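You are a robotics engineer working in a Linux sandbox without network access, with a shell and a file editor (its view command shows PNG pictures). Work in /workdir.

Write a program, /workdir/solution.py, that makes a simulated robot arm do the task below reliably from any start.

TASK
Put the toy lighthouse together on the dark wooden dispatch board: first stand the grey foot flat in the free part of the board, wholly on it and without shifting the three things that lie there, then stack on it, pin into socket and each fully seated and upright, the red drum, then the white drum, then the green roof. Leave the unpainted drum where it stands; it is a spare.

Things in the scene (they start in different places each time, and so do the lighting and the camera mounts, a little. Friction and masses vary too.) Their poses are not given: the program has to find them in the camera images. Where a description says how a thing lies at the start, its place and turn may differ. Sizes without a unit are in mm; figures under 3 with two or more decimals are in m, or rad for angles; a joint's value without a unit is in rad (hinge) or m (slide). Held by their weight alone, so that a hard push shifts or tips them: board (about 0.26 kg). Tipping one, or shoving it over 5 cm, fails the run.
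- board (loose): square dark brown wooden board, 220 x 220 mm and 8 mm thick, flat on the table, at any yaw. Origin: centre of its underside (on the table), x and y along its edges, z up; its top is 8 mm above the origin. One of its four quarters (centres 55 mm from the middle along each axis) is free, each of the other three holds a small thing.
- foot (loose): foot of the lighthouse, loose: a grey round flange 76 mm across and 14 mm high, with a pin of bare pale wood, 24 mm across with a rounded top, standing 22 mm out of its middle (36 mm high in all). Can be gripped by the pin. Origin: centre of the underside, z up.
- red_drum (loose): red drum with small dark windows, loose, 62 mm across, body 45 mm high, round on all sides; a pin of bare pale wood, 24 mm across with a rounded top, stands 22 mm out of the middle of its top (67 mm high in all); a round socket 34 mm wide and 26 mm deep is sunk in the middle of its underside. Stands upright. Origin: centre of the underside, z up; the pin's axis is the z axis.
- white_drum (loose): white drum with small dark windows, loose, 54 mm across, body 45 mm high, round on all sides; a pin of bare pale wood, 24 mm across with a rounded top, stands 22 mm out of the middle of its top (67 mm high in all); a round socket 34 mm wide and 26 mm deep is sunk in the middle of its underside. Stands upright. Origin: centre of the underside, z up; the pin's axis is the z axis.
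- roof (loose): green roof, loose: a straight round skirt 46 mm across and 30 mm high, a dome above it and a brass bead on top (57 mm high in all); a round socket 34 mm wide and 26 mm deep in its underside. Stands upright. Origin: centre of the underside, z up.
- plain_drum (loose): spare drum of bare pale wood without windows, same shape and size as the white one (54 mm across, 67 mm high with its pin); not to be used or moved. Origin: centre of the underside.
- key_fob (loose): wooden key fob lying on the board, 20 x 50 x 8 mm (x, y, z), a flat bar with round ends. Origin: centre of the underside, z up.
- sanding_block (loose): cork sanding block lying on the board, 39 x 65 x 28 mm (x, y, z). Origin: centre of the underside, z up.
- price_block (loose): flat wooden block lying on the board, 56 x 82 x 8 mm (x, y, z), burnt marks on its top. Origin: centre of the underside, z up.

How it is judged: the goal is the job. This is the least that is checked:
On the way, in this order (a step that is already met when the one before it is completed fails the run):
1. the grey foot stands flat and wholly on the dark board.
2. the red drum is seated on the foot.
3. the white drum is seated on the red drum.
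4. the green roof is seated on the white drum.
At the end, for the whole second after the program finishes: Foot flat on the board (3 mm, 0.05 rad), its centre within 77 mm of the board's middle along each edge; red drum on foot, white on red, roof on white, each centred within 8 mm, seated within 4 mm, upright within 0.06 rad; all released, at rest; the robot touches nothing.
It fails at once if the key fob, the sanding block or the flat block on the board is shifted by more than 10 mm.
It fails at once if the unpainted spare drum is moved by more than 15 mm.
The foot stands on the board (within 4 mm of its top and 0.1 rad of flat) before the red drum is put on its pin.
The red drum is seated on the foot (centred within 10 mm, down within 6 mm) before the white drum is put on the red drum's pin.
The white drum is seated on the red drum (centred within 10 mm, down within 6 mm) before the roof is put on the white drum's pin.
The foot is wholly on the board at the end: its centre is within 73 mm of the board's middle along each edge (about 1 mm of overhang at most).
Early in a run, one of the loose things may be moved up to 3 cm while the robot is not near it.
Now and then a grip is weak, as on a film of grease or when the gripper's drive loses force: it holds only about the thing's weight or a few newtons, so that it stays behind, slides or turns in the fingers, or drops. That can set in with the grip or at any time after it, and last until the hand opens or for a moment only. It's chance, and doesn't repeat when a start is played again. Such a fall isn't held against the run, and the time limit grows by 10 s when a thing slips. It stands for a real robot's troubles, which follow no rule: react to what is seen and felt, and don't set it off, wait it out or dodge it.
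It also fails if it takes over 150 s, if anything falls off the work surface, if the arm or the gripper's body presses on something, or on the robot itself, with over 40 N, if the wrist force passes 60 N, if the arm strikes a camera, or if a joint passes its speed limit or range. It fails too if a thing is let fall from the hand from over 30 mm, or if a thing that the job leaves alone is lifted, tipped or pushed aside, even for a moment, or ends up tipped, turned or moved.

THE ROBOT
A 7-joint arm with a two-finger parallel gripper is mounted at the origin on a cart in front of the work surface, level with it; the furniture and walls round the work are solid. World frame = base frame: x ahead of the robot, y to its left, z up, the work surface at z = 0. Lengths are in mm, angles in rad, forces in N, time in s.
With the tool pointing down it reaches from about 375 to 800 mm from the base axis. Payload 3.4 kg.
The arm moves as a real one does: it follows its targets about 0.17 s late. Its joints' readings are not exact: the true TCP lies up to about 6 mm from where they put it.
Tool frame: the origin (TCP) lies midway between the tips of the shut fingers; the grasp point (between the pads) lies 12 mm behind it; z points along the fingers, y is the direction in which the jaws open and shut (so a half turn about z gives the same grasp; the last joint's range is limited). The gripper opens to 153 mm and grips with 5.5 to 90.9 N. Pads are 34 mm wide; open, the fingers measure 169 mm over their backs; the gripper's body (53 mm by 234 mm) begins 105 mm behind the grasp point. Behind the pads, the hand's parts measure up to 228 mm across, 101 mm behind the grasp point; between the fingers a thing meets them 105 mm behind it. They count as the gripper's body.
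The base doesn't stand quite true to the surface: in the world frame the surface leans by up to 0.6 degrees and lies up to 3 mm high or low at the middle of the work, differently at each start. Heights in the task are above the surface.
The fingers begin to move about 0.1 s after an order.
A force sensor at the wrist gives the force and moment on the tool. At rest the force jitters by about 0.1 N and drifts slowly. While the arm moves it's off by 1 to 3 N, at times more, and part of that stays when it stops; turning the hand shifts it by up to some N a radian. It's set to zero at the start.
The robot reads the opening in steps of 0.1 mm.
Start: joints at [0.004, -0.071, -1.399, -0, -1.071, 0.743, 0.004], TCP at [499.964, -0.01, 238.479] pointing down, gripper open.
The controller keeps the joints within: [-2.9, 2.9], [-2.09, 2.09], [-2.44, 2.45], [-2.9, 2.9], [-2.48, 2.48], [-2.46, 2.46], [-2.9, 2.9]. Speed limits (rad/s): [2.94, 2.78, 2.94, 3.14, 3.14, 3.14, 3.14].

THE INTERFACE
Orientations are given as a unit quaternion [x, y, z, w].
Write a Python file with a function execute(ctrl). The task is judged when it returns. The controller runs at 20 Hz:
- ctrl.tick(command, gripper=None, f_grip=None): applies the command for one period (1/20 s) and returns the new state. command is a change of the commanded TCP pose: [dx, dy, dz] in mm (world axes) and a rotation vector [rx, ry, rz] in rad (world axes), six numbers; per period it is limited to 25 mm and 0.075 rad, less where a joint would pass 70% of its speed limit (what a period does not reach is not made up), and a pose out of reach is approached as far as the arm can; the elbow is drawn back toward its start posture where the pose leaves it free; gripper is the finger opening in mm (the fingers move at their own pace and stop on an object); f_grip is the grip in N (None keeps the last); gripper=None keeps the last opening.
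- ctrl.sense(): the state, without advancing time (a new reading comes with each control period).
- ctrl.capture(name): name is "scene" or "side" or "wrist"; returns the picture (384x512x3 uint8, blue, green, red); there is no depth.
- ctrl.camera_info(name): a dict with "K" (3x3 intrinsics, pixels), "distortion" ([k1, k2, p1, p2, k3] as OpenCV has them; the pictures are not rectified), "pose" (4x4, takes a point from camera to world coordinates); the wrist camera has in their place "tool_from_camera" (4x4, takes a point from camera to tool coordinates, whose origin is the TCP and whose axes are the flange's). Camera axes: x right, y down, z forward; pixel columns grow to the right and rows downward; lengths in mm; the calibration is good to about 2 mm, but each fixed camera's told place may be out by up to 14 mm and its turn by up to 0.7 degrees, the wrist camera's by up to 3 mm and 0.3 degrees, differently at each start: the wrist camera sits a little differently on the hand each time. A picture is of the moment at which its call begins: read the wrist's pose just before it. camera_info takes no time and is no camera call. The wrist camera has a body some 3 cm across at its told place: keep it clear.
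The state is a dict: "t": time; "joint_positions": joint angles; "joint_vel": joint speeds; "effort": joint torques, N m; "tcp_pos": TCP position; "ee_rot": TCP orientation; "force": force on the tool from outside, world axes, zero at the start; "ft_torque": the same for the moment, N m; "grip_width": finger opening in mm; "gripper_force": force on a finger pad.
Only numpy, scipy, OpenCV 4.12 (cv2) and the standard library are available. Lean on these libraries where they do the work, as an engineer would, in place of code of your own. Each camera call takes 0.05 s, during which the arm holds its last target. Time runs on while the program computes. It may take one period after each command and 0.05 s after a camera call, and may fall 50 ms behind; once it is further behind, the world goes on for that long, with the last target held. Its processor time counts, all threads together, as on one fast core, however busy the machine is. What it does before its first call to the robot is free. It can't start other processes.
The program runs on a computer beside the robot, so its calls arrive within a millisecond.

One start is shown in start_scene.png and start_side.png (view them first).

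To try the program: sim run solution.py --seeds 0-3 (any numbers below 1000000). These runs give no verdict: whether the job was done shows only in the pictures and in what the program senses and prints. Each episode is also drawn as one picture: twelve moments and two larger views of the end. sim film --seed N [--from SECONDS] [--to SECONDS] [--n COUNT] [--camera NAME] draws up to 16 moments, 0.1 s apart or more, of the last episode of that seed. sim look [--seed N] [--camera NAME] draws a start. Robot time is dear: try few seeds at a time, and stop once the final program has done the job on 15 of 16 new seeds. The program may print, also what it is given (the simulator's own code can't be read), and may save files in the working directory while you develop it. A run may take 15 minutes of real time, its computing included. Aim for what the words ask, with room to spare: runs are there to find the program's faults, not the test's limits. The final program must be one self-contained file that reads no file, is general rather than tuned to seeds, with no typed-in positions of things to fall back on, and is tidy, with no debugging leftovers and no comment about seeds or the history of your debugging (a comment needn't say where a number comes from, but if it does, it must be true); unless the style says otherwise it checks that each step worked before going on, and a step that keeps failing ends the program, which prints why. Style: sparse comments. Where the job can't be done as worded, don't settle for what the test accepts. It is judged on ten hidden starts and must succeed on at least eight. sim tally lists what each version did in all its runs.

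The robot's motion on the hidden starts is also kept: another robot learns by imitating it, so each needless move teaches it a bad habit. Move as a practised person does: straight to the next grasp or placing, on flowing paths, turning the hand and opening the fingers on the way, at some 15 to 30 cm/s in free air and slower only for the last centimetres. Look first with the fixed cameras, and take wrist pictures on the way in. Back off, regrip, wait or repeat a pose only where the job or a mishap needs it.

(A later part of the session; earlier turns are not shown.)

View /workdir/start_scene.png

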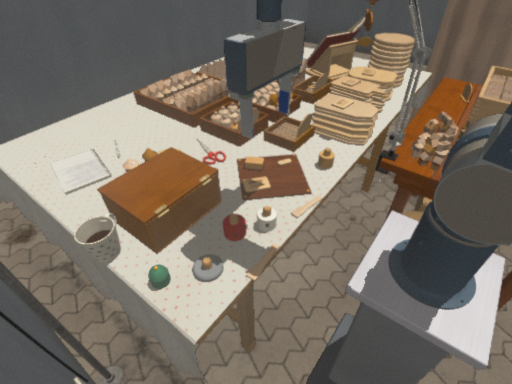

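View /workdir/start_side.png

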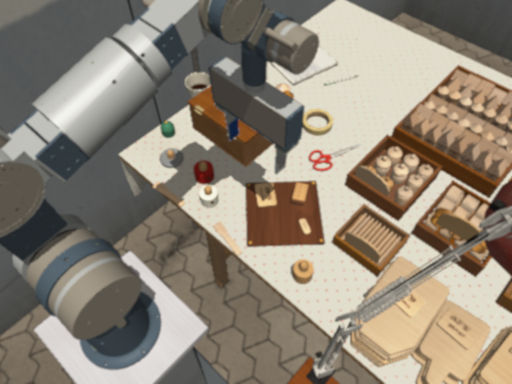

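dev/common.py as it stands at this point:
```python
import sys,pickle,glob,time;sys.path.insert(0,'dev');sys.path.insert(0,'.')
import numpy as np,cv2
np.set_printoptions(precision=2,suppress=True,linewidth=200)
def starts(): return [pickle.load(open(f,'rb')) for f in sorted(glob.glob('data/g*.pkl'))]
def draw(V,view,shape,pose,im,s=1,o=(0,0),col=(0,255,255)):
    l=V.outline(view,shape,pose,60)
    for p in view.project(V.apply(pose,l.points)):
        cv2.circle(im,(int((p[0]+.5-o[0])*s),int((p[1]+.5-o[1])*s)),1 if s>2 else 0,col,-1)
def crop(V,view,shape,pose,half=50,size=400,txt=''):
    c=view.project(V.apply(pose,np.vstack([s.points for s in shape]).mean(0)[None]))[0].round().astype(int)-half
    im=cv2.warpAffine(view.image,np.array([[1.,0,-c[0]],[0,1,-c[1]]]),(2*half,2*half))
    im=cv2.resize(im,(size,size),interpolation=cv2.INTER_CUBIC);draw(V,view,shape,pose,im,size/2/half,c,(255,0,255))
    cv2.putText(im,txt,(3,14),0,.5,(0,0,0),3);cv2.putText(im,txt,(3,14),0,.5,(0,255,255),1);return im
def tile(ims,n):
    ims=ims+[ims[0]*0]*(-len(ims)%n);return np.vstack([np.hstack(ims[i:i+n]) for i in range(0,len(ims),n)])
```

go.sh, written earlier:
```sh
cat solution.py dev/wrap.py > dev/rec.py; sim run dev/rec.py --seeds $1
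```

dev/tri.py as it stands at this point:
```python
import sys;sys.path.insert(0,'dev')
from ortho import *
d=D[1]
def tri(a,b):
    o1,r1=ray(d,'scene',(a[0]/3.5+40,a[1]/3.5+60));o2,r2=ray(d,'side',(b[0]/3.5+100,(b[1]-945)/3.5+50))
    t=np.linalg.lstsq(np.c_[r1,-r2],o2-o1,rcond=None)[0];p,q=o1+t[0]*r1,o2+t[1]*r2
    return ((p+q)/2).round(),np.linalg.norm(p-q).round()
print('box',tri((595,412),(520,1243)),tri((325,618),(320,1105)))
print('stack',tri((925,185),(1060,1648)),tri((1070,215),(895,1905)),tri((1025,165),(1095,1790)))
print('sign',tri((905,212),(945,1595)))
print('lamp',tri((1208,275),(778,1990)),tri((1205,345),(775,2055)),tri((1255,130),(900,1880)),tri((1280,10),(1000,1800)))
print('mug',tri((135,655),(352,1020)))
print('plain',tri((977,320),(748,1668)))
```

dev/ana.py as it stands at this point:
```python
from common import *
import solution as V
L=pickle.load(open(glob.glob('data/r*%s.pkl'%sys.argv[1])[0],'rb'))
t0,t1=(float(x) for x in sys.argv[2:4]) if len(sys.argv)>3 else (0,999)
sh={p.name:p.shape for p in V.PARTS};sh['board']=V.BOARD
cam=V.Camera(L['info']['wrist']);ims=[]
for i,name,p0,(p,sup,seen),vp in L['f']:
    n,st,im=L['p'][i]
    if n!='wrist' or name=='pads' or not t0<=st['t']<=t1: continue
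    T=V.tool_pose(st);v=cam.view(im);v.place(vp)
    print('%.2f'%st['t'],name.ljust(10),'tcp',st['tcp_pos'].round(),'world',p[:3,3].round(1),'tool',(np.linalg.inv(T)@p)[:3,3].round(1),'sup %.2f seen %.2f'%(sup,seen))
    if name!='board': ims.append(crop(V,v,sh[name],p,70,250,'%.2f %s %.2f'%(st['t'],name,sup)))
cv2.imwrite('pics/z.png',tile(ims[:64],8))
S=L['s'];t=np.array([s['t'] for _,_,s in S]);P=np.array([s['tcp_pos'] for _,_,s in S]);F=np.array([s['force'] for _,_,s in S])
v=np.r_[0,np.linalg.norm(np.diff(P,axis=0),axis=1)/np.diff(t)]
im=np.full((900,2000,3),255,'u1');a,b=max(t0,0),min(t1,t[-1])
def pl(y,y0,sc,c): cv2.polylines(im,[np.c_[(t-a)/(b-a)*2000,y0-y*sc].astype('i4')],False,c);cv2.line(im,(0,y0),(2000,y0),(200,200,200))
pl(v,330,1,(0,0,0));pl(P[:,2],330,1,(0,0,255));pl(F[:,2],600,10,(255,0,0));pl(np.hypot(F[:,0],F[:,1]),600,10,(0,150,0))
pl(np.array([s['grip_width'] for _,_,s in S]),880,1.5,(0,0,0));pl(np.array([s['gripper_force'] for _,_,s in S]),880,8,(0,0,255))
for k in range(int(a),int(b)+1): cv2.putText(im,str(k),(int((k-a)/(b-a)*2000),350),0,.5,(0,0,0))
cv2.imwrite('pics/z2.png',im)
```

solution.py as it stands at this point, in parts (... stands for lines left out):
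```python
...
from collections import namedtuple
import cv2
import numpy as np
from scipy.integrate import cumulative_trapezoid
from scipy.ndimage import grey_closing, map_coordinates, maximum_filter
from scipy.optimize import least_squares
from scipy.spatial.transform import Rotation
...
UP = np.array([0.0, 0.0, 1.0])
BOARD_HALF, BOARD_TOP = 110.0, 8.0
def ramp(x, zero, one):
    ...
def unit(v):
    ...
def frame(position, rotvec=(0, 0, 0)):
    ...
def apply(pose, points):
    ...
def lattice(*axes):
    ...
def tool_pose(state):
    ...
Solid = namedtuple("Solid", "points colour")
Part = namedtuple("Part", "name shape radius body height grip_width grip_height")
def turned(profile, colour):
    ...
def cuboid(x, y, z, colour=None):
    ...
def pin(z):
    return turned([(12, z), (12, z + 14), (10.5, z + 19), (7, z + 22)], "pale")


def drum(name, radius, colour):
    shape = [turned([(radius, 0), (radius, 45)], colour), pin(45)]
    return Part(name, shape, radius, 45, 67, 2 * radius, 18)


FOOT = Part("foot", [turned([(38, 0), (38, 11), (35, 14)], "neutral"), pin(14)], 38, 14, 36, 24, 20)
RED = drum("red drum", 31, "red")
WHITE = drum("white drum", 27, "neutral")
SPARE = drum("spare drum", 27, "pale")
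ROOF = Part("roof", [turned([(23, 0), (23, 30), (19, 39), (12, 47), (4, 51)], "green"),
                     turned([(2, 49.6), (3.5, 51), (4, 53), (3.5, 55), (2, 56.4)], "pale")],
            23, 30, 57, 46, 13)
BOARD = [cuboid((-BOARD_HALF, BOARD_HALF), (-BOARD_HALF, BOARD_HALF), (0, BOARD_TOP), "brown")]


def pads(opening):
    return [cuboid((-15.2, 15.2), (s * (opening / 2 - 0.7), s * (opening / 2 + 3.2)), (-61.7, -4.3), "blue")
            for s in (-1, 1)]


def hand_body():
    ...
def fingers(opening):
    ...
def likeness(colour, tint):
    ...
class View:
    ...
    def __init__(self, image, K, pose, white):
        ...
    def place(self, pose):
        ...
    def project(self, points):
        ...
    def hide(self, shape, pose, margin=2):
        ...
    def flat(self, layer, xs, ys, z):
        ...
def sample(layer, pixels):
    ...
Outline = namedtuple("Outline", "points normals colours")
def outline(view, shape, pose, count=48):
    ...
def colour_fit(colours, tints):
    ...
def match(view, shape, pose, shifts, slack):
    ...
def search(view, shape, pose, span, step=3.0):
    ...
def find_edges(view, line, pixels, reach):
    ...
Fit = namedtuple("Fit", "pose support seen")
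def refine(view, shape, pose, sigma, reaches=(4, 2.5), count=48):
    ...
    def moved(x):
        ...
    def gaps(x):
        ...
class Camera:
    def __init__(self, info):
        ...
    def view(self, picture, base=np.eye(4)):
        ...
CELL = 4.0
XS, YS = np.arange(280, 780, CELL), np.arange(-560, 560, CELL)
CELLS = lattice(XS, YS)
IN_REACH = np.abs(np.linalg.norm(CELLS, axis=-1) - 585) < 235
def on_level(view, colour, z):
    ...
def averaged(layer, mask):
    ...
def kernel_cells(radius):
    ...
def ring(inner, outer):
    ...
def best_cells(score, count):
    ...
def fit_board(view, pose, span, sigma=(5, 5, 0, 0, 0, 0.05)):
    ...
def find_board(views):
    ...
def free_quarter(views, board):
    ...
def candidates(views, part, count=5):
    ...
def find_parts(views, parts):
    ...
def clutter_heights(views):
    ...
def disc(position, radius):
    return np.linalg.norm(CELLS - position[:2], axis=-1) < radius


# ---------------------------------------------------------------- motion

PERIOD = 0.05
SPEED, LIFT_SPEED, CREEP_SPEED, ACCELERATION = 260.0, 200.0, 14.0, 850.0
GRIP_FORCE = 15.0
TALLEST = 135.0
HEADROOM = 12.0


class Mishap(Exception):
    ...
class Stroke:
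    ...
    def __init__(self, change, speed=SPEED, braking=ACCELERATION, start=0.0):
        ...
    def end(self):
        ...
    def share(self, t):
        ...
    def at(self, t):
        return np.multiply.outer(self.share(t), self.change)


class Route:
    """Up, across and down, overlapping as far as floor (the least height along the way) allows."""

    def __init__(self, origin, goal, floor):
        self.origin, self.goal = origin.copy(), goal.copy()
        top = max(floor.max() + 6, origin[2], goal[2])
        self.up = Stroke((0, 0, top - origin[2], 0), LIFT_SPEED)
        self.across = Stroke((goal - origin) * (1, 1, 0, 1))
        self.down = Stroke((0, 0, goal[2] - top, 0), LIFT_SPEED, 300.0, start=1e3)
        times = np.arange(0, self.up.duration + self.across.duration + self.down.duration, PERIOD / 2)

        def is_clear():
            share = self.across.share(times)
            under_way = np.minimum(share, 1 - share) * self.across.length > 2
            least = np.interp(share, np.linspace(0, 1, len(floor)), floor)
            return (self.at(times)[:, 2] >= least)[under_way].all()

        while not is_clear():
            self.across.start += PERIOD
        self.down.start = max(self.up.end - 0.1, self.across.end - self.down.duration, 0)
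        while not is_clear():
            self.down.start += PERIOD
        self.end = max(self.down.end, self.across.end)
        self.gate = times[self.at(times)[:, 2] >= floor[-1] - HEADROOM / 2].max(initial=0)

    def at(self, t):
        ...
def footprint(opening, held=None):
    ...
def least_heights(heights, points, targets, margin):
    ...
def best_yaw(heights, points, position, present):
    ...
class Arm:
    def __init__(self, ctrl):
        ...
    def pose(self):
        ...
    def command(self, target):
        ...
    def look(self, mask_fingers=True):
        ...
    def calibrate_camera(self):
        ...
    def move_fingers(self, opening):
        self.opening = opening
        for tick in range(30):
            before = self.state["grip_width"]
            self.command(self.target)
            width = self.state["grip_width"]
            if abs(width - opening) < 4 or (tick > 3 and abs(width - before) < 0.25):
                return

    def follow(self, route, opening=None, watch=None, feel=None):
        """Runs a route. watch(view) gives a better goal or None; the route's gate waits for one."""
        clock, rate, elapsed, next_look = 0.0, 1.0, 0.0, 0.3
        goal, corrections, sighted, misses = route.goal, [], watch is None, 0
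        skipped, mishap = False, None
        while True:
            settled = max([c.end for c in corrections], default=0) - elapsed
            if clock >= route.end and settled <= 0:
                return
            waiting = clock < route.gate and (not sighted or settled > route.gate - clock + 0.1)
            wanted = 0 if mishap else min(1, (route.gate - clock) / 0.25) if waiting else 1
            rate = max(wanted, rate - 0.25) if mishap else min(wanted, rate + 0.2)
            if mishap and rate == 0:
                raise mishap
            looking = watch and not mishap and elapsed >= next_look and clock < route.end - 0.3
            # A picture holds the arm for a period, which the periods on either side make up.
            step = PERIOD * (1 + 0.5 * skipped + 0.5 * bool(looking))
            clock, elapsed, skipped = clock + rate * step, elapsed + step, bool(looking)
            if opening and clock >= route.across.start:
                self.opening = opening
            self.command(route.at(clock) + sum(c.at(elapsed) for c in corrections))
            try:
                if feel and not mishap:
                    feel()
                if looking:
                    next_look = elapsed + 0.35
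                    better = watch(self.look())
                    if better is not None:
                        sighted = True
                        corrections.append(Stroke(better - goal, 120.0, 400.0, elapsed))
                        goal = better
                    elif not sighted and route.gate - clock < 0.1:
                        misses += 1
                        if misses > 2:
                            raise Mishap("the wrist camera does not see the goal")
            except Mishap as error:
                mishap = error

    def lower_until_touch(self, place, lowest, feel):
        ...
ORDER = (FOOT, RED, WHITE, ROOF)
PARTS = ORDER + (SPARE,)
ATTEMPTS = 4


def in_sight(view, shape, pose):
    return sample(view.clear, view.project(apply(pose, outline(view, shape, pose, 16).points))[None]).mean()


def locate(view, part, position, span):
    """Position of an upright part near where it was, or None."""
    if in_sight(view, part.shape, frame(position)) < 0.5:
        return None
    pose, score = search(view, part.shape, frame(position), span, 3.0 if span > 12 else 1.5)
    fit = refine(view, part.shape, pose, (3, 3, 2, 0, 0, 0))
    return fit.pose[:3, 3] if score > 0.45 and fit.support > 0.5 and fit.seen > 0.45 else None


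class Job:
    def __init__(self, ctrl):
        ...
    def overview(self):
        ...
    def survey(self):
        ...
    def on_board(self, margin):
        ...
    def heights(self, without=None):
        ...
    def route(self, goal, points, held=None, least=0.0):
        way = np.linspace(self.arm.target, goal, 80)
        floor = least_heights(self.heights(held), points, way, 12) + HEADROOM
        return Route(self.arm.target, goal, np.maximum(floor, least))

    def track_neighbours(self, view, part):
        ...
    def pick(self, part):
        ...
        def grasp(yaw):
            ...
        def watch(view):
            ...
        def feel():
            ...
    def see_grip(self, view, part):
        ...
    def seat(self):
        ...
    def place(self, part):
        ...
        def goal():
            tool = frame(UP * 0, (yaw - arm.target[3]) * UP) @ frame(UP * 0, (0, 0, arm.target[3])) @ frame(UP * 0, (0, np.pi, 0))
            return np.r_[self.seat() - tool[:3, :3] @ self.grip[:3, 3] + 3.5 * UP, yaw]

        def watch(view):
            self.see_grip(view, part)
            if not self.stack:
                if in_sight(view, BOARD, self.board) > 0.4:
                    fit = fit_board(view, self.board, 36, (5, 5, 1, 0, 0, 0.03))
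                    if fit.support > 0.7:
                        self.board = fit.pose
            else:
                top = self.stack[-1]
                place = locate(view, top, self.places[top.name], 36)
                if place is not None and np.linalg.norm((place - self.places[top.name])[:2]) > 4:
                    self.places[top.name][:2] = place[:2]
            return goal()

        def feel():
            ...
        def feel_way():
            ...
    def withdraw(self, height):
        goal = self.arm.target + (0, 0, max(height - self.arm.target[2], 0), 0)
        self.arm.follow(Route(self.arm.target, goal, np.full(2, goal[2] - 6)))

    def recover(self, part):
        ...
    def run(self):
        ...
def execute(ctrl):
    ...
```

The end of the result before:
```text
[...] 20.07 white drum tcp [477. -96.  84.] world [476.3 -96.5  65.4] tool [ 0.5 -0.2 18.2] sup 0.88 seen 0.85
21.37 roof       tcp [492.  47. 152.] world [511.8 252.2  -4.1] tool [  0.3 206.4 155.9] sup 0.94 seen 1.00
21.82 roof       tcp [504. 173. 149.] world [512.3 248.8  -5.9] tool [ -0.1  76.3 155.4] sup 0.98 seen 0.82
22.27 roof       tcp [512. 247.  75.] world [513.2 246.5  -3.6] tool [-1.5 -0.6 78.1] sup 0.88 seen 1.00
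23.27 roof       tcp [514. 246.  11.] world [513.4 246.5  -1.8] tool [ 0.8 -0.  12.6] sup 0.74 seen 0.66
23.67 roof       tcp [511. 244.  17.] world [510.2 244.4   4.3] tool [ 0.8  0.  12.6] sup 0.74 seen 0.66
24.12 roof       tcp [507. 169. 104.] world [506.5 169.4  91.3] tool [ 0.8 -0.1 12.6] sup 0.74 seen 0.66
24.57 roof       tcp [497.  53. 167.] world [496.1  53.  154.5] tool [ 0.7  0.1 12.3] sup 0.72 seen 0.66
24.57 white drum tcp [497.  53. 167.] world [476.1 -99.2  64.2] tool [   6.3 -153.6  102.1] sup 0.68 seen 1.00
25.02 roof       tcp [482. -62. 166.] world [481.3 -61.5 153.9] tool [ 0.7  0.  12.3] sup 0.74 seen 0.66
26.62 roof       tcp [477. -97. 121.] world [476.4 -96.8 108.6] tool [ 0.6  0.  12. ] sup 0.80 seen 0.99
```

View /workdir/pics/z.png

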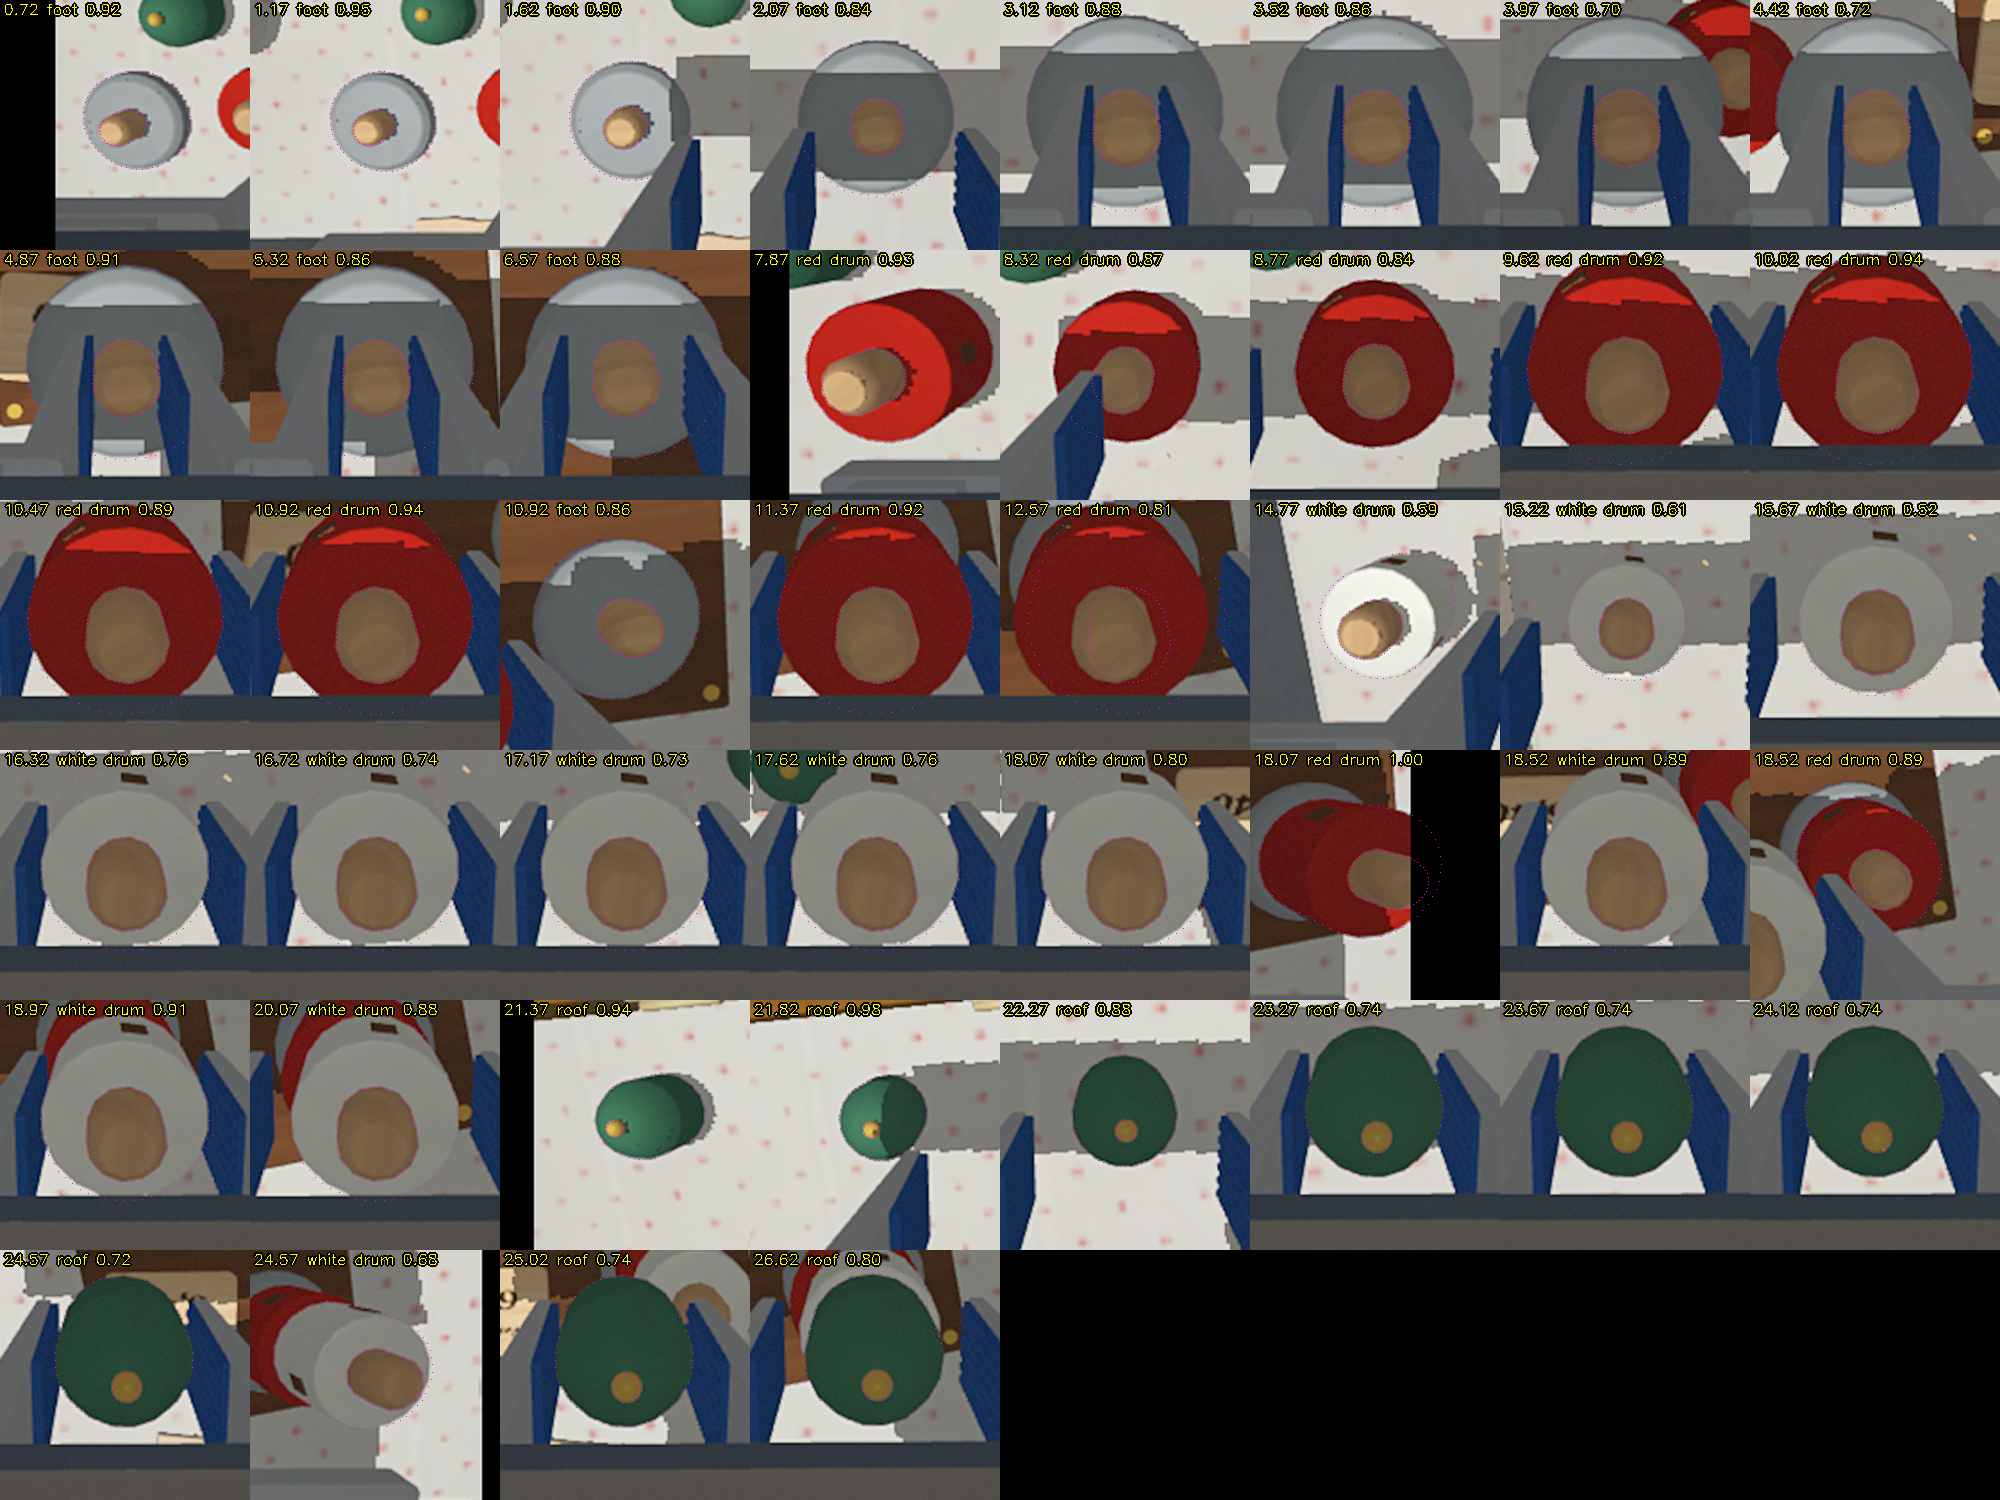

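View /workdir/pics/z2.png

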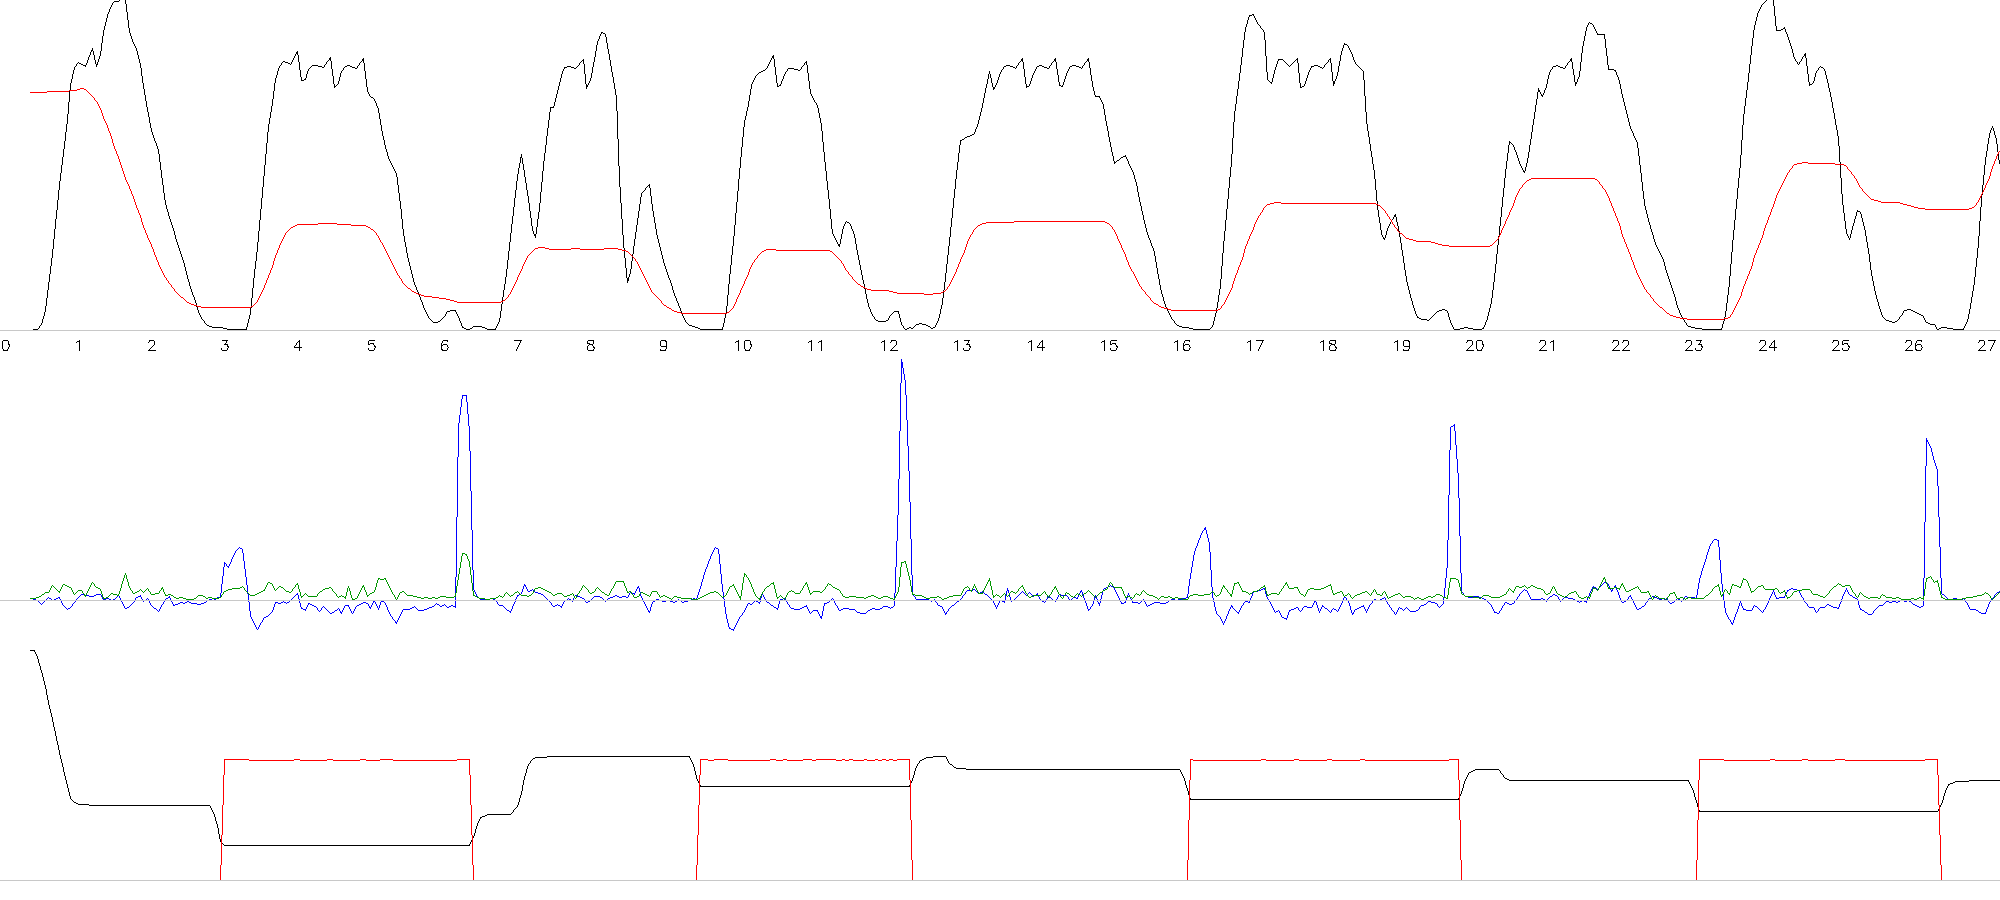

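```bash
cd /workdir; cat > dev/prof.py <<'E'
from common import *
import solution as V
from scipy.optimize import least_squares
obs={}
for fn in sorted(glob.glob('data/r*.pkl'))[:2]:
    L=pickle.load(open(fn,'rb'));cam=V.Camera(L['info']['wrist'])
    for i,name,p0,(p,sup,seen),vp in L['f']:
        n,st,im=L['p'][i]
        if n!='wrist' or name in('pads','board') or sup<.6: continue
        v=cam.view(im);v.place(vp);T=V.tool_pose(st);v.hide([V.hand_body()]+V.fingers(st['grip_width']),T)
        obs.setdefault(name,[]).append((v,p0,T))
def cost(shape,O):
    c=0
    for v,p,T in O:
        f=V.refine(v,shape,p,(3,3,4,0,0,0));l=V.outline(v,shape,f.pose);o,w,s=V.find_edges(v,l,v.project(V.apply(f.pose,l.points)),3)
        c+=(np.log1p((o/.5)**2)*w).sum()/w.sum()
    return c/len(O)
def opt(make,x,O):
    best=cost(make(x),O);print('start',best)
    for step in (1,.5,.25):
        for rep in range(2):
            for i in range(len(x)):
                for s in (step,-step):
                    y=list(x);y[i]+=s;c=cost(make(y),O)
                    if c<best: best,x=c,y;break
    print(x,best);return x
def pin(z,x): return V.turned([(x[0],z),(x[0],z+x[1]),(x[2],z+19),(x[3],z+22)],'pale')
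P=opt(lambda x:[V.turned([(30.7,0),(30.7,45)],'red'),pin(45,x)],[12,14,10.5,7],obs['red drum'][::2])
opt(lambda x:[V.turned([(x[0],0),(x[0],x[1]),(x[2],14)],'neutral'),pin(14,P)],[38,11,35],obs['foot'][::2])
opt(lambda x:[V.turned([(x[0],0),(x[0],45)],'neutral'),pin(45,P)],[27],obs['white drum'][::2])
opt(lambda x:[V.turned([(22.75,0),(22.75,30),(x[0],37),(x[1],44),(x[2],50)],'green'),V.turned([(x[3]*np.cos(a),x[4]+x[3]*np.sin(a)) for a in (-1,-.5,0,.5,1)],'pale')],[20,15,6,4,53],obs['roof'][::2])
E
time python3 dev/prof.py
```

```text
start 0.5583496458343806
[12, 17.25, 10.75, 7] 0.3260380260560454
start 0.421464862876453
[38.5, 9.5, 34] 0.36450441871057737
start 0.339392937791436
[26.75] 0.3159767279276579
start 0.775381391286899
[19.75, 15.75, 6, 2.25, 56.5] 0.43785346110378337

real	0m8.006s
user	0m8.437s
sys	0m0.140s
```

```bash
cd /workdir; python3 - <<'E'
s=open('dev/prof.py').read()
s=s[:s.index("P=opt(")]+'''
opt(lambda x:[V.turned([(x[3],0),(x[3],30),(x[0],37),(x[1],44),(x[2],50)],'green'),V.turned([(4.2*np.cos(a),x[4]+4.2*np.sin(a)) for a in (-1,-.5,0,.5,1)],'pale')],[20,15,6,22.75,52.8],obs['roof'])
'''
exec(s.replace("from common","import sys;sys.path.insert(0,'dev')\nfrom common"))
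E
python3 - <<'E'
s=open('/workdir/solution.py').read()
s=s.replace('[(12, z), (12, z + 14), (10.5, z + 19), (7, z + 22)]','[(12, z), (12, z + 17), (10.5, z + 19.5), (7, z + 22)]')
s=s.replace('[(38, 0), (38, 11), (35, 14)]','[(38, 0), (38, 10), (34, 14)]')
s=s.replace('turned([(radius, 0), (radius, 45)], colour)','turned([(radius - 0.3, 0), (radius - 0.3, 45)], colour)')
s=s.replace('''[(23, 0), (23, 30), (19, 39), (12, 47), (4, 51)]''','[(22.7, 0), (22.7, 30), (20, 37), (15, 44), (6, 50)]')
s=s.replace('[(2, 49.6), (3.5, 51), (4, 53), (3.5, 55), (2, 56.4)]','[(2.3, 49.3), (3.7, 50.8), (4.2, 52.8), (3.7, 54.8), (2.3, 56.3)]')
s=s.replace("(-61.7, -4.3)","(-62.7, -5.3)")
s=s.replace("260.0, 200.0, 14.0, 850.0","250.0, 175.0, 11.0, 850.0")
s=s.replace("def __init__(self, origin, goal, floor):","def __init__(self, origin, goal, floor, arch=0.0):").replace("floor.max() + 6, origin","floor.max() + arch, origin")
s=s.replace("np.full(2, goal[2] - 6)","np.full(2, goal[2] - 1)")
s=s.replace("return Route(self.arm.target, goal, np.maximum(floor, least))","return Route(self.arm.target, goal, np.maximum(floor, least), 10 if held else 22)")
s=s.replace("* self.across.length > 2","* self.across.length > 3")
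s=s.replace("LIFT_SPEED, 300.0, start","LIFT_SPEED, 350.0, start")
s=s.replace('''            if clock >= route.end and settled <= 0:
                return
''','''            if sighted and not mishap and clock >= route.gate and np.linalg.norm(goal - self.target) < 0.8:
                return
''')
s=s.replace("def locate(view, part, position, span):","def locate(view, part, position, span, depth_doubt=2):").replace("pose, (3, 3, 2, 0, 0, 0))\n    return fit.pose[:3, 3] if","pose, (3, 3, depth_doubt, 0, 0, 0))\n    return fit.pose[:3, 3].copy() if")
s=s.replace('''                place = locate(view, top, self.places[top.name], 36)
                if place is not None and np.linalg.norm((place - self.places[top.name])[:2]) > 4:
                    self.places[top.name][:2] = place[:2]
''','''                known = self.places[top.name]
                place = locate(view, top, known, 36, depth_doubt=0)
                doubt = 2.5 + 0.025 * np.linalg.norm((known - view.eye)[:2])
                if place is not None and np.linalg.norm(place - known) > doubt:
                    print("stack moved", place - known)
                    self.places[top.name] = place
''')
s=s.replace("+ 3.5 * UP, yaw]","+ 2.5 * UP, yaw]")
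s=s.replace("if abs(width - opening) < 4 or (tick > 3 and abs(width - before) < 0.25):","if abs(width - opening) < 4 or (tick > 2 and abs(width - before) < 0.4):")
open('/workdir/solution.py','w').write(s)
E
sh dev/go.sh 2-9
```

```text
start 0.6549234753966598
[19.0, 14.5, 6, 20.75, 50.8] 0.3918116944888066
seed 2: ran (28.25 s, 0.2 s of it while the program computed)
  peaks (forces smoothed over 0.04 s; joint_speed as a share of its limit): {'wrist_N': 19.23, 'joint_speed': 0.21}
  printed:
    /workdir/data/r225785_1617.pkl
    5.25 foot: touch [-0.   0.3 -3.3]
    5.50 foot: seen [-0.2  0.1 -3.8]
    12.85 red drum: touch [ 1.5 -0.7  2.4]
    13.10 red drum: seen [ 1.6 -1.   2.5]
    20.50 white drum: touch [ 1.1 -1.3 -0.2]
    20.75 white drum: seen [ 1.2 -1.4  0.2]
    25.90 roof: touch [ 1.  -1.  -0.1]
    26.15 roof: seen [ 1.3 -1.   1. ]
    26.95 The lighthouse stands.
seed 3: ran (28.59 s, 0.19 s of it while the program computed)
  peaks (forces smoothed over 0.04 s; joint_speed as a share of its limit): {'wrist_N': 16.85, 'joint_speed': 0.22}
  printed:
    /workdir/data/r225785_1620.pkl
    5.14 foot: touch [ 1.4 -0.2  0.8]
    5.39 foot: seen [ 1.3 -0.4  0.6]
    9.84 red drum: touch [ 1.6 -0.2  0.8]
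    10.09 red drum: seen [ 1.8 -0.3  1. ]
    16.44 white drum: touch [ 1.  -0.9 -0.8]
    16.69 white drum: seen [ 1.4 -1.   0. ]
    20.24 roof: it slipped from the fingers
    21.79 {'roof': (array([420.4, 204. ,   0. ]), np.float64(0.87229785323143))}
    26.24 roof: touch [ 1.7 -0.4  1. ]
    26.49 roof: seen [ 1.8 -0.4  1.4]
    27.29 The lighthouse stands.
seed 4: ran (26.8 s, 0.2 s of it while the program computed)
  peaks (forces smoothed over 0.04 s; joint_speed as a share of its limit): {'wrist_N': 16.49, 'joint_speed': 0.18}
  printed:
    /workdir/data/r225785_1622.pkl
    5.25 foot: touch [-0.   0.8 -2.5]
    5.50 foot: seen [-0.2  0.7 -2.7]
    10.75 red drum: touch [ 1.1 -0.1  2. ]
    11.00 red drum: seen [ 1.6 -0.6  2. ]
    17.10 white drum: touch [ 1.  -1.  -0.9]
    17.35 white drum: seen [ 1.2 -1.1 -0.3]
    24.50 roof: touch [ 1.5 -0.9  1.3]
    24.75 roof: seen [ 1.7 -1.1  2. ]
    25.50 The lighthouse stands.
seed 5: ran (32.64 s, 0.19 s of it while the program computed)
  peaks (forces smoothed over 0.04 s; joint_speed as a share of its limit): {'wrist_N': 15.71, 'joint_speed': 0.26}
  printed:
    /workdir/data/r225785_1619.pkl
    6.89 foot: touch [-0.3 -0.6 -2.2]
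    7.14 foot: seen [-0.6 -0.5 -3.5]
    13.74 red drum: touch [ 1.8 -0.1  2. ]
    13.99 red drum: seen [ 2.1 -0.3  2.3]
    19.59 white drum: touch [ 1.2  0.3 -1.1]
    19.84 white drum: seen [ 1.3  0.2 -0.4]
    23.89 roof: it slipped from the fingers
    25.44 {'roof': (array([508.8, 211.2,   0. ]), np.float64(0.9702534675598145))}
    30.29 roof: touch [ 1.8 -0.9  0.6]
    30.54 roof: seen [ 2.1 -0.9  1.6]
    31.34 The lighthouse stands.
seed 6: ran (28.06 s, 0.21 s of it while the program computed)
  peaks (forces smoothed over 0.04 s; joint_speed as a share of its limit): {'wrist_N': 16.67, 'joint_speed': 0.17}
  printed:
    /workdir/data/r225828_1677.pkl
    5.86 foot: touch [-0.3 -0.7 -3.3]
    6.11 foot: seen [-0.4 -0.6 -3.6]
    13.26 red drum: touch [ 1.  -0.6  1.4]
    13.51 red drum: seen [ 1.3 -0.8  2.2]
    19.21 white drum: touch [ 1.   0.4 -1.4]
    19.46 white drum: seen [ 1.2  0.6 -0.6]
    25.71 roof: touch [ 1.6 -1.   0.3]
    25.96 roof: seen [ 1.9 -1.   1.8]
    26.76 The lighthouse stands.
seed 7: ran (28.97 s, 0.23 s of it while the program computed)
  peaks (forces smoothed over 0.04 s; joint_speed as a share of its limit): {'wrist_N': 17.28, 'joint_speed': 0.23}
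  printed:
    /workdir/data/r225838_1704.pkl
    5.33 foot: touch [ 1.  -0.4 -1.1]
    5.58 foot: seen [ 0.8 -0.5 -1.6]
    12.72 red drum: touch [ 1.5 -0.3  1.9]
    12.97 red drum: seen [ 1.7 -0.8  1.8]
    20.43 white drum: touch [ 0.1 -0.9 -0.5]
    20.68 white drum: seen [ 0.4 -1.1 -0. ]
    26.62 roof: touch [ 1.6 -0.8  0.6]
    26.88 roof: seen [ 1.7 -0.7  1.3]
    27.68 The lighthouse stands.
seed 8: ran (23.97 s, 0.22 s of it while the program computed)
  peaks (forces smoothed over 0.04 s; joint_speed as a share of its limit): {'wrist_N': 20.08, 'joint_speed': 0.19}
  printed:
    /workdir/data/r225845_1712.pkl
    6.37 foot: touch [ 0.5 -0.6  0.4]
    6.62 foot: seen [ 0.3 -0.5  0.1]
    10.77 red drum: touch [ 1.6 -0.6  1. ]
    11.02 red drum: seen [ 1.7 -0.7  1.3]
    16.42 white drum: touch [ 0.4  0.5 -1. ]
    16.67 white drum: seen [ 0.6  0.6 -0.5]
    21.62 roof: touch [ 1.3 -0.6  0.8]
    21.87 roof: seen [ 1.5 -0.6  1.7]
    22.67 The lighthouse stands.
seed 9: ran (25.26 s, 0.21 s of it while the program computed)
  peaks (forces smoothed over 0.04 s; joint_speed as a share of its limit): {'wrist_N': 21.65, 'joint_speed': 0.23}
  printed:
    /workdir/data/r225848_1720.pkl
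    4.61 foot: touch [ 0.7 -0.4 -0.4]
    4.86 foot: seen [ 0.3 -0.4 -1.5]
    10.46 red drum: touch [ 1.3 -0.6  0.1]
    10.71 red drum: seen [ 1.8 -0.4  1.9]
    16.11 white drum: touch [ 0.7  0.3 -0.4]
    16.36 white drum: seen [ 0.7  0.5 -0.2]
    22.91 roof: touch [ 0.8 -0.   3. ]
    23.16 roof: seen [ 1.  -0.6  2.7]
    23.96 The lighthouse stands.
seed 2 drawn, picture: /workdir/pics/film_31_2.png
seed 3 drawn, picture: /workdir/pics/film_31_3.png
seed 4 drawn, picture: /workdir/pics/film_31_4.png
seed 5 drawn, picture: /workdir/pics/film_31_5.png
seed 6 drawn, picture: /workdir/pics/film_31_6.png
seed 7 drawn, picture: /workdir/pics/film_31_7.png
seed 8 drawn, picture: /workdir/pics/film_31_8.png
seed 9 drawn, picture: /workdir/pics/film_31_9.png
8 run
```

```bash
cd /workdir; cat > dev/st.py <<'E'
from common import *
L=pickle.load(open(glob.glob('data/r*%s.pkl'%sys.argv[1])[0],'rb'));a,b=map(float,sys.argv[2:4])
for c,g,s in L['s']:
    if a<=s['t']<=b: print('%.2f'%s['t'],c[:3],s['tcp_pos'].round(1),g,s['grip_width'].__round__(1),'%.1f'%s['gripper_force'],s['force'].round(1))
ims=[]
for n,s,im in L['p']:
    if a<=s['t']<=b: im=im.copy();cv2.putText(im,'%.2f'%s['t'],(5,20),0,.7,(0,255,255),2);ims.append(im)
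cv2.imwrite('pics/z3.png',tile(ims[:20],4))
E
python3 dev/st.py 1620 19.0 20.6; python3 dev/ana.py 1620 18 21; python3 dev/st.py 1619 22.6 24.2;python3 dev/ana.py 1619 22 25; sim film --seed 5 --from 23 --to 24.6 --camera side
```

```text
19.04 [ 0.05 -0.01 -4.8 ] [424.5 206.9  38.2] 66 66.1 0.0 [-0.5  0.  -0.9]
19.09 [ 0.    0.   -4.02] [423.7 206.4  31.5] 66 66.1 0.0 [-0.6 -0.5 -1.2]
19.14 [ 0.    0.   -3.16] [423.9 206.5  26. ] 66 66.1 0.0 [ 0.1 -0.2 -1.5]
19.19 [ 0.    0.   -2.34] [424.3 206.6  21.4] 66 66.1 0.0 [-0.2 -0.2 -0.6]
19.24 [ 0.    0.   -1.62] [424.8 206.9  17.8] 66 66.1 0.0 [ 0.1 -0.2 -0.2]
19.29 [ 0.    0.   -1.01] [425.2 207.1  15. ] 66 66.1 0.0 [ 0.2 -0.3 -0.6]
19.34 [0. 0. 0.] [425.5 207.2  12.8] 36 66.1 0.0 [ 0.  -0.3 -0.4]
19.39 [0. 0. 0.] [425.7 207.3  11.3] 36 66.1 0.0 [ 0.1 -0.3 -0.6]
19.44 [0. 0. 0.] [425.9 207.4  10.5] 36 61.2 0.0 [-0.1 -0.1 -0.2]
19.49 [0. 0. 0.] [426.  207.4  10.1] 36 52.3 0.0 [-0.1 -0.3 -0.3]
19.54 [0. 0. 0.] [426.3 207.5  10.1] 36 46.0 15.0 [-0.  -0.2  0.5]
19.59 [0. 0. 0.] [426.4 207.6  10.1] 36 46.0 15.0 [ 0.1 -0.2 -0.1]
19.69 [0.   0.   0.19] [426.6 207.7  10. ] 36 46.0 15.0 [-0.4 -0.4  2.6]
19.74 [0.   0.   1.16] [426.6 207.7  10. ] 36 46.5 4.6 [ 0.2 -0.2  0.5]
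19.79 [ 0.07 -0.11  2.86] [426.5 207.7   9.9] 36 46.6 2.4 [ 0.2 -0.2  0.2]
19.84 [ 0.43 -0.69  4.93] [426.5 207.7  10. ] 36 46.6 2.2 [ 0.6  0.  -0.7]
19.89 [ 1.1  -1.75  6.88] [425.9 207.3  10.8] 36 46.6 2.2 [ 0.3  0.1 -1.1]
19.94 [ 2.05 -3.27  8.22] [424.9 206.5  13.1] 36 45.7 3.0 [-0.9  0.1 -1.3]
19.99 [ 5.06 -8.05 13.1 ] [424.6 205.2  17.5] 36 45.8 2.2 [-0.8  0.8 -1.9]
20.09 [  7.22 -11.63  14.6 ] [429.  200.   32.9] 36 39.4 0.0 [-0.7 -0.2 -0.8]
20.14 [ 4.13 -6.81  8.91] [433.6 196.5  41.9] 36 37.1 0.0 [-0.4  1.1 -1.2]
20.19 [ 2.89 -4.79  6.21] [437.8 190.9  51.2] 36 36.4 0.0 [-0.3  0.5 -1.1]
20.24 [ 1.49 -2.47  3.1 ] [442.4 184.2  60.6] 36 36.2 0.0 [-0.1 -0.4 -0.1]
20.29 [0. 0. 0.] [447.3 178.   69.1] 76 36.0 0.0 [ 0.1 -0.4  0.3]
20.34 [0. 0. 0.] [451.5 173.1  75.7] 76 36.0 0.0 [ 0.7 -1.   1.2]
20.39 [0. 0. 0.] [453.8 170.1  79.5] 76 40.9 0.0 [ 0.8 -1.4  1.1]
20.44 [0. 0. 0.] [454.  168.5  80.7] 76 49.7 0.0 [ 0.6 -0.5  0.6]
20.49 [0. 0. 0.] [452.7 167.7  80.4] 76 60.0 0.0 [ 0.1 -0.3  0.4]
20.54 [0. 0. 0.] [451.3 167.3  79.7] 76 69.8 0.0 [ 0.3 -0.2  0.1]
20.59 [0. 0. 0.] [450.3 167.1  78.9] 76 73.8 0.0 [ 0.2 -0.  -0.4]
18.44 roof       tcp [431. 195.  90.] world [425.4 207.6  -5.4] tool [ 8.  11.8 95.1] sup 1.00 seen 0.94
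18.89 roof       tcp [429. 208.  62.] world [425.9 207.4  -4.6] tool [ 2.8 -1.3 66.9] sup 1.00 seen 1.00
19.59 roof       tcp [426. 208.  10.] world [426.4 207.7  -4.5] tool [ 0.1  0.1 14.6] sup 0.84 seen 0.68
19.99 roof       tcp [425. 205.  17.] world [425.2 205.1  -3.8] tool [-0.7  0.1 21.3] sup 1.00 seen 0.68
22.64 [ 0.   -0.   -5.08] [508.9 206.8  42.4] 66 66.1 0.0 [-0.5 -0.4 -0.1]
22.69 [ 0.    0.   -4.22] [508.  206.4  35.3] 66 66.1 0.0 [-0.3  0.1 -0.5]
22.74 [ 0.    0.   -3.36] [507.9 206.4  29.2] 66 66.1 0.0 [ 0.2  0.1 -0.6]
22.79 [ 0.    0.   -2.53] [508.1 206.5  24.3] 66 66.1 0.0 [ 0.3 -0.  -0.5]
22.84 [ 0.    0.   -1.78] [508.4 206.6  20.3] 66 66.1 0.0 [-0.  -0.2 -0.5]
22.89 [ 0.    0.   -1.14] [508.9 206.8  17.3] 66 66.1 0.0 [-0.   0.3 -0.4]
22.94 [ 0.    0.   -0.63] [509.2 206.9  15.1] 66 66.1 0.0 [-0.1 -0.1 -0.9]
22.99 [0. 0. 0.] [509.6 207.1  13.5] 36 66.1 0.0 [ 0.1  0.2 -0.3]
23.04 [0. 0. 0.] [509.8 207.2  12.5] 36 66.1 0.0 [ 0.3 -0.  -0.4]
23.09 [0. 0. 0.] [510.  207.2  11.9] 36 61.2 0.0 [ 0.1 -0.2 -0.2]
23.14 [0. 0. 0.] [510.2 207.3  11.7] 36 52.3 0.0 [-0.  -0.2 -0.3]
23.19 [0. 0. 0.] [510.3 207.4  11.7] 36 46.0 15.0 [-0.   0.   0.3]
23.24 [0. 0. 0.] [510.4 207.4  11.7] 36 46.0 15.0 [-0.2 -0.2  0.5]
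23.34 [0.   0.   0.19] [510.4 207.4  11.7] 36 46.0 15.0 [-0.5 -0.2  2.7]
23.39 [0.   0.   1.16] [510.5 207.4  11.6] 36 45.6 4.6 [ 0.2 -0.1  0.8]
23.44 [0.   0.   2.85] [510.4 207.4  11.6] 36 45.8 1.5 [ 0.2 -0.1  0.2]
23.49 [0.   0.   4.95] [510.4 207.4  11.6] 36 45.8 1.2 [ 0.3 -0.1 -0.5]
23.54 [0.   0.   6.87] [509.8 207.2  12.2] 36 45.8 1.2 [ 0.1  0.3 -1.5]
23.59 [ 0.05 -0.14  8.22] [508.5 206.6  14.4] 36 45.8 1.2 [-0.8 -0.5 -1.6]
23.64 [ 0.6  -1.62 13.1 ] [507.7 206.3  18.6] 36 45.8 1.2 [-0.7 -0.6 -1.9]
23.74 [ 1.39 -4.83 14.55] [508.5 206.4  34.1] 36 40.5 0.0 [-1.2 -0.1 -1. ]
23.79 [ 0.84 -3.97  8.82] [510.6 206.4  43.2] 36 37.5 0.0 [ 0.1  0.6 -1.1]
23.84 [ 0.7  -3.23  6.15] [511.8 204.8  52.7] 36 36.6 0.0 [ 0.   0.8 -1. ]
23.89 [ 0.44 -1.84  3.07] [513.  201.9  62.1] 36 36.2 0.0 [-0.7  1.2  0.5]
23.94 [0. 0. 0.] [514.6 198.8  70.6] 76 36.0 0.0 [-0.4 -0.7  1.1]
23.99 [0. 0. 0.] [516.2 196.   77.1] 76 36.0 0.0 [ 0.4 -0.7  1.9]
24.04 [0. 0. 0.] [517.2 194.   81. ] 76 40.9 0.0 [ 0.6 -0.6  1.9]
24.09 [0. 0. 0.] [516.9 192.7  82.2] 76 49.7 0.0 [ 0.5 -0.5  0.9]
24.14 [0. 0. 0.] [515.8 191.9  81.9] 76 60.0 0.0 [ 0.2 -0.6  0.1]
24.19 [0. 0. 0.] [514.7 191.5  81.2] 76 69.8 0.0 [ 0.1 -0.2  0.1]
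22.04 roof       tcp [512. 202.  83.] world [509.3 207.3  -3.5] tool [ 2.7  4.7 86.5] sup 1.00 seen 1.00
22.49 roof       tcp [513. 207.  66.] world [509.5 207.2  -3.1] tool [ 3.5 -0.4 69.1] sup 1.00 seen 1.00
23.24 roof       tcp [510. 207.  12.] world [509.7 207.4  -3.1] tool [ 0.7 -0.1 14.8] sup 0.88 seen 0.67
23.64 roof       tcp [508. 206.  19.] world [508.8 206.1  -2.7] tool [-1.2 -0.1 21.3] sup 1.00 seen 0.68
picture: /workdir/pics/part_0_5.png
```

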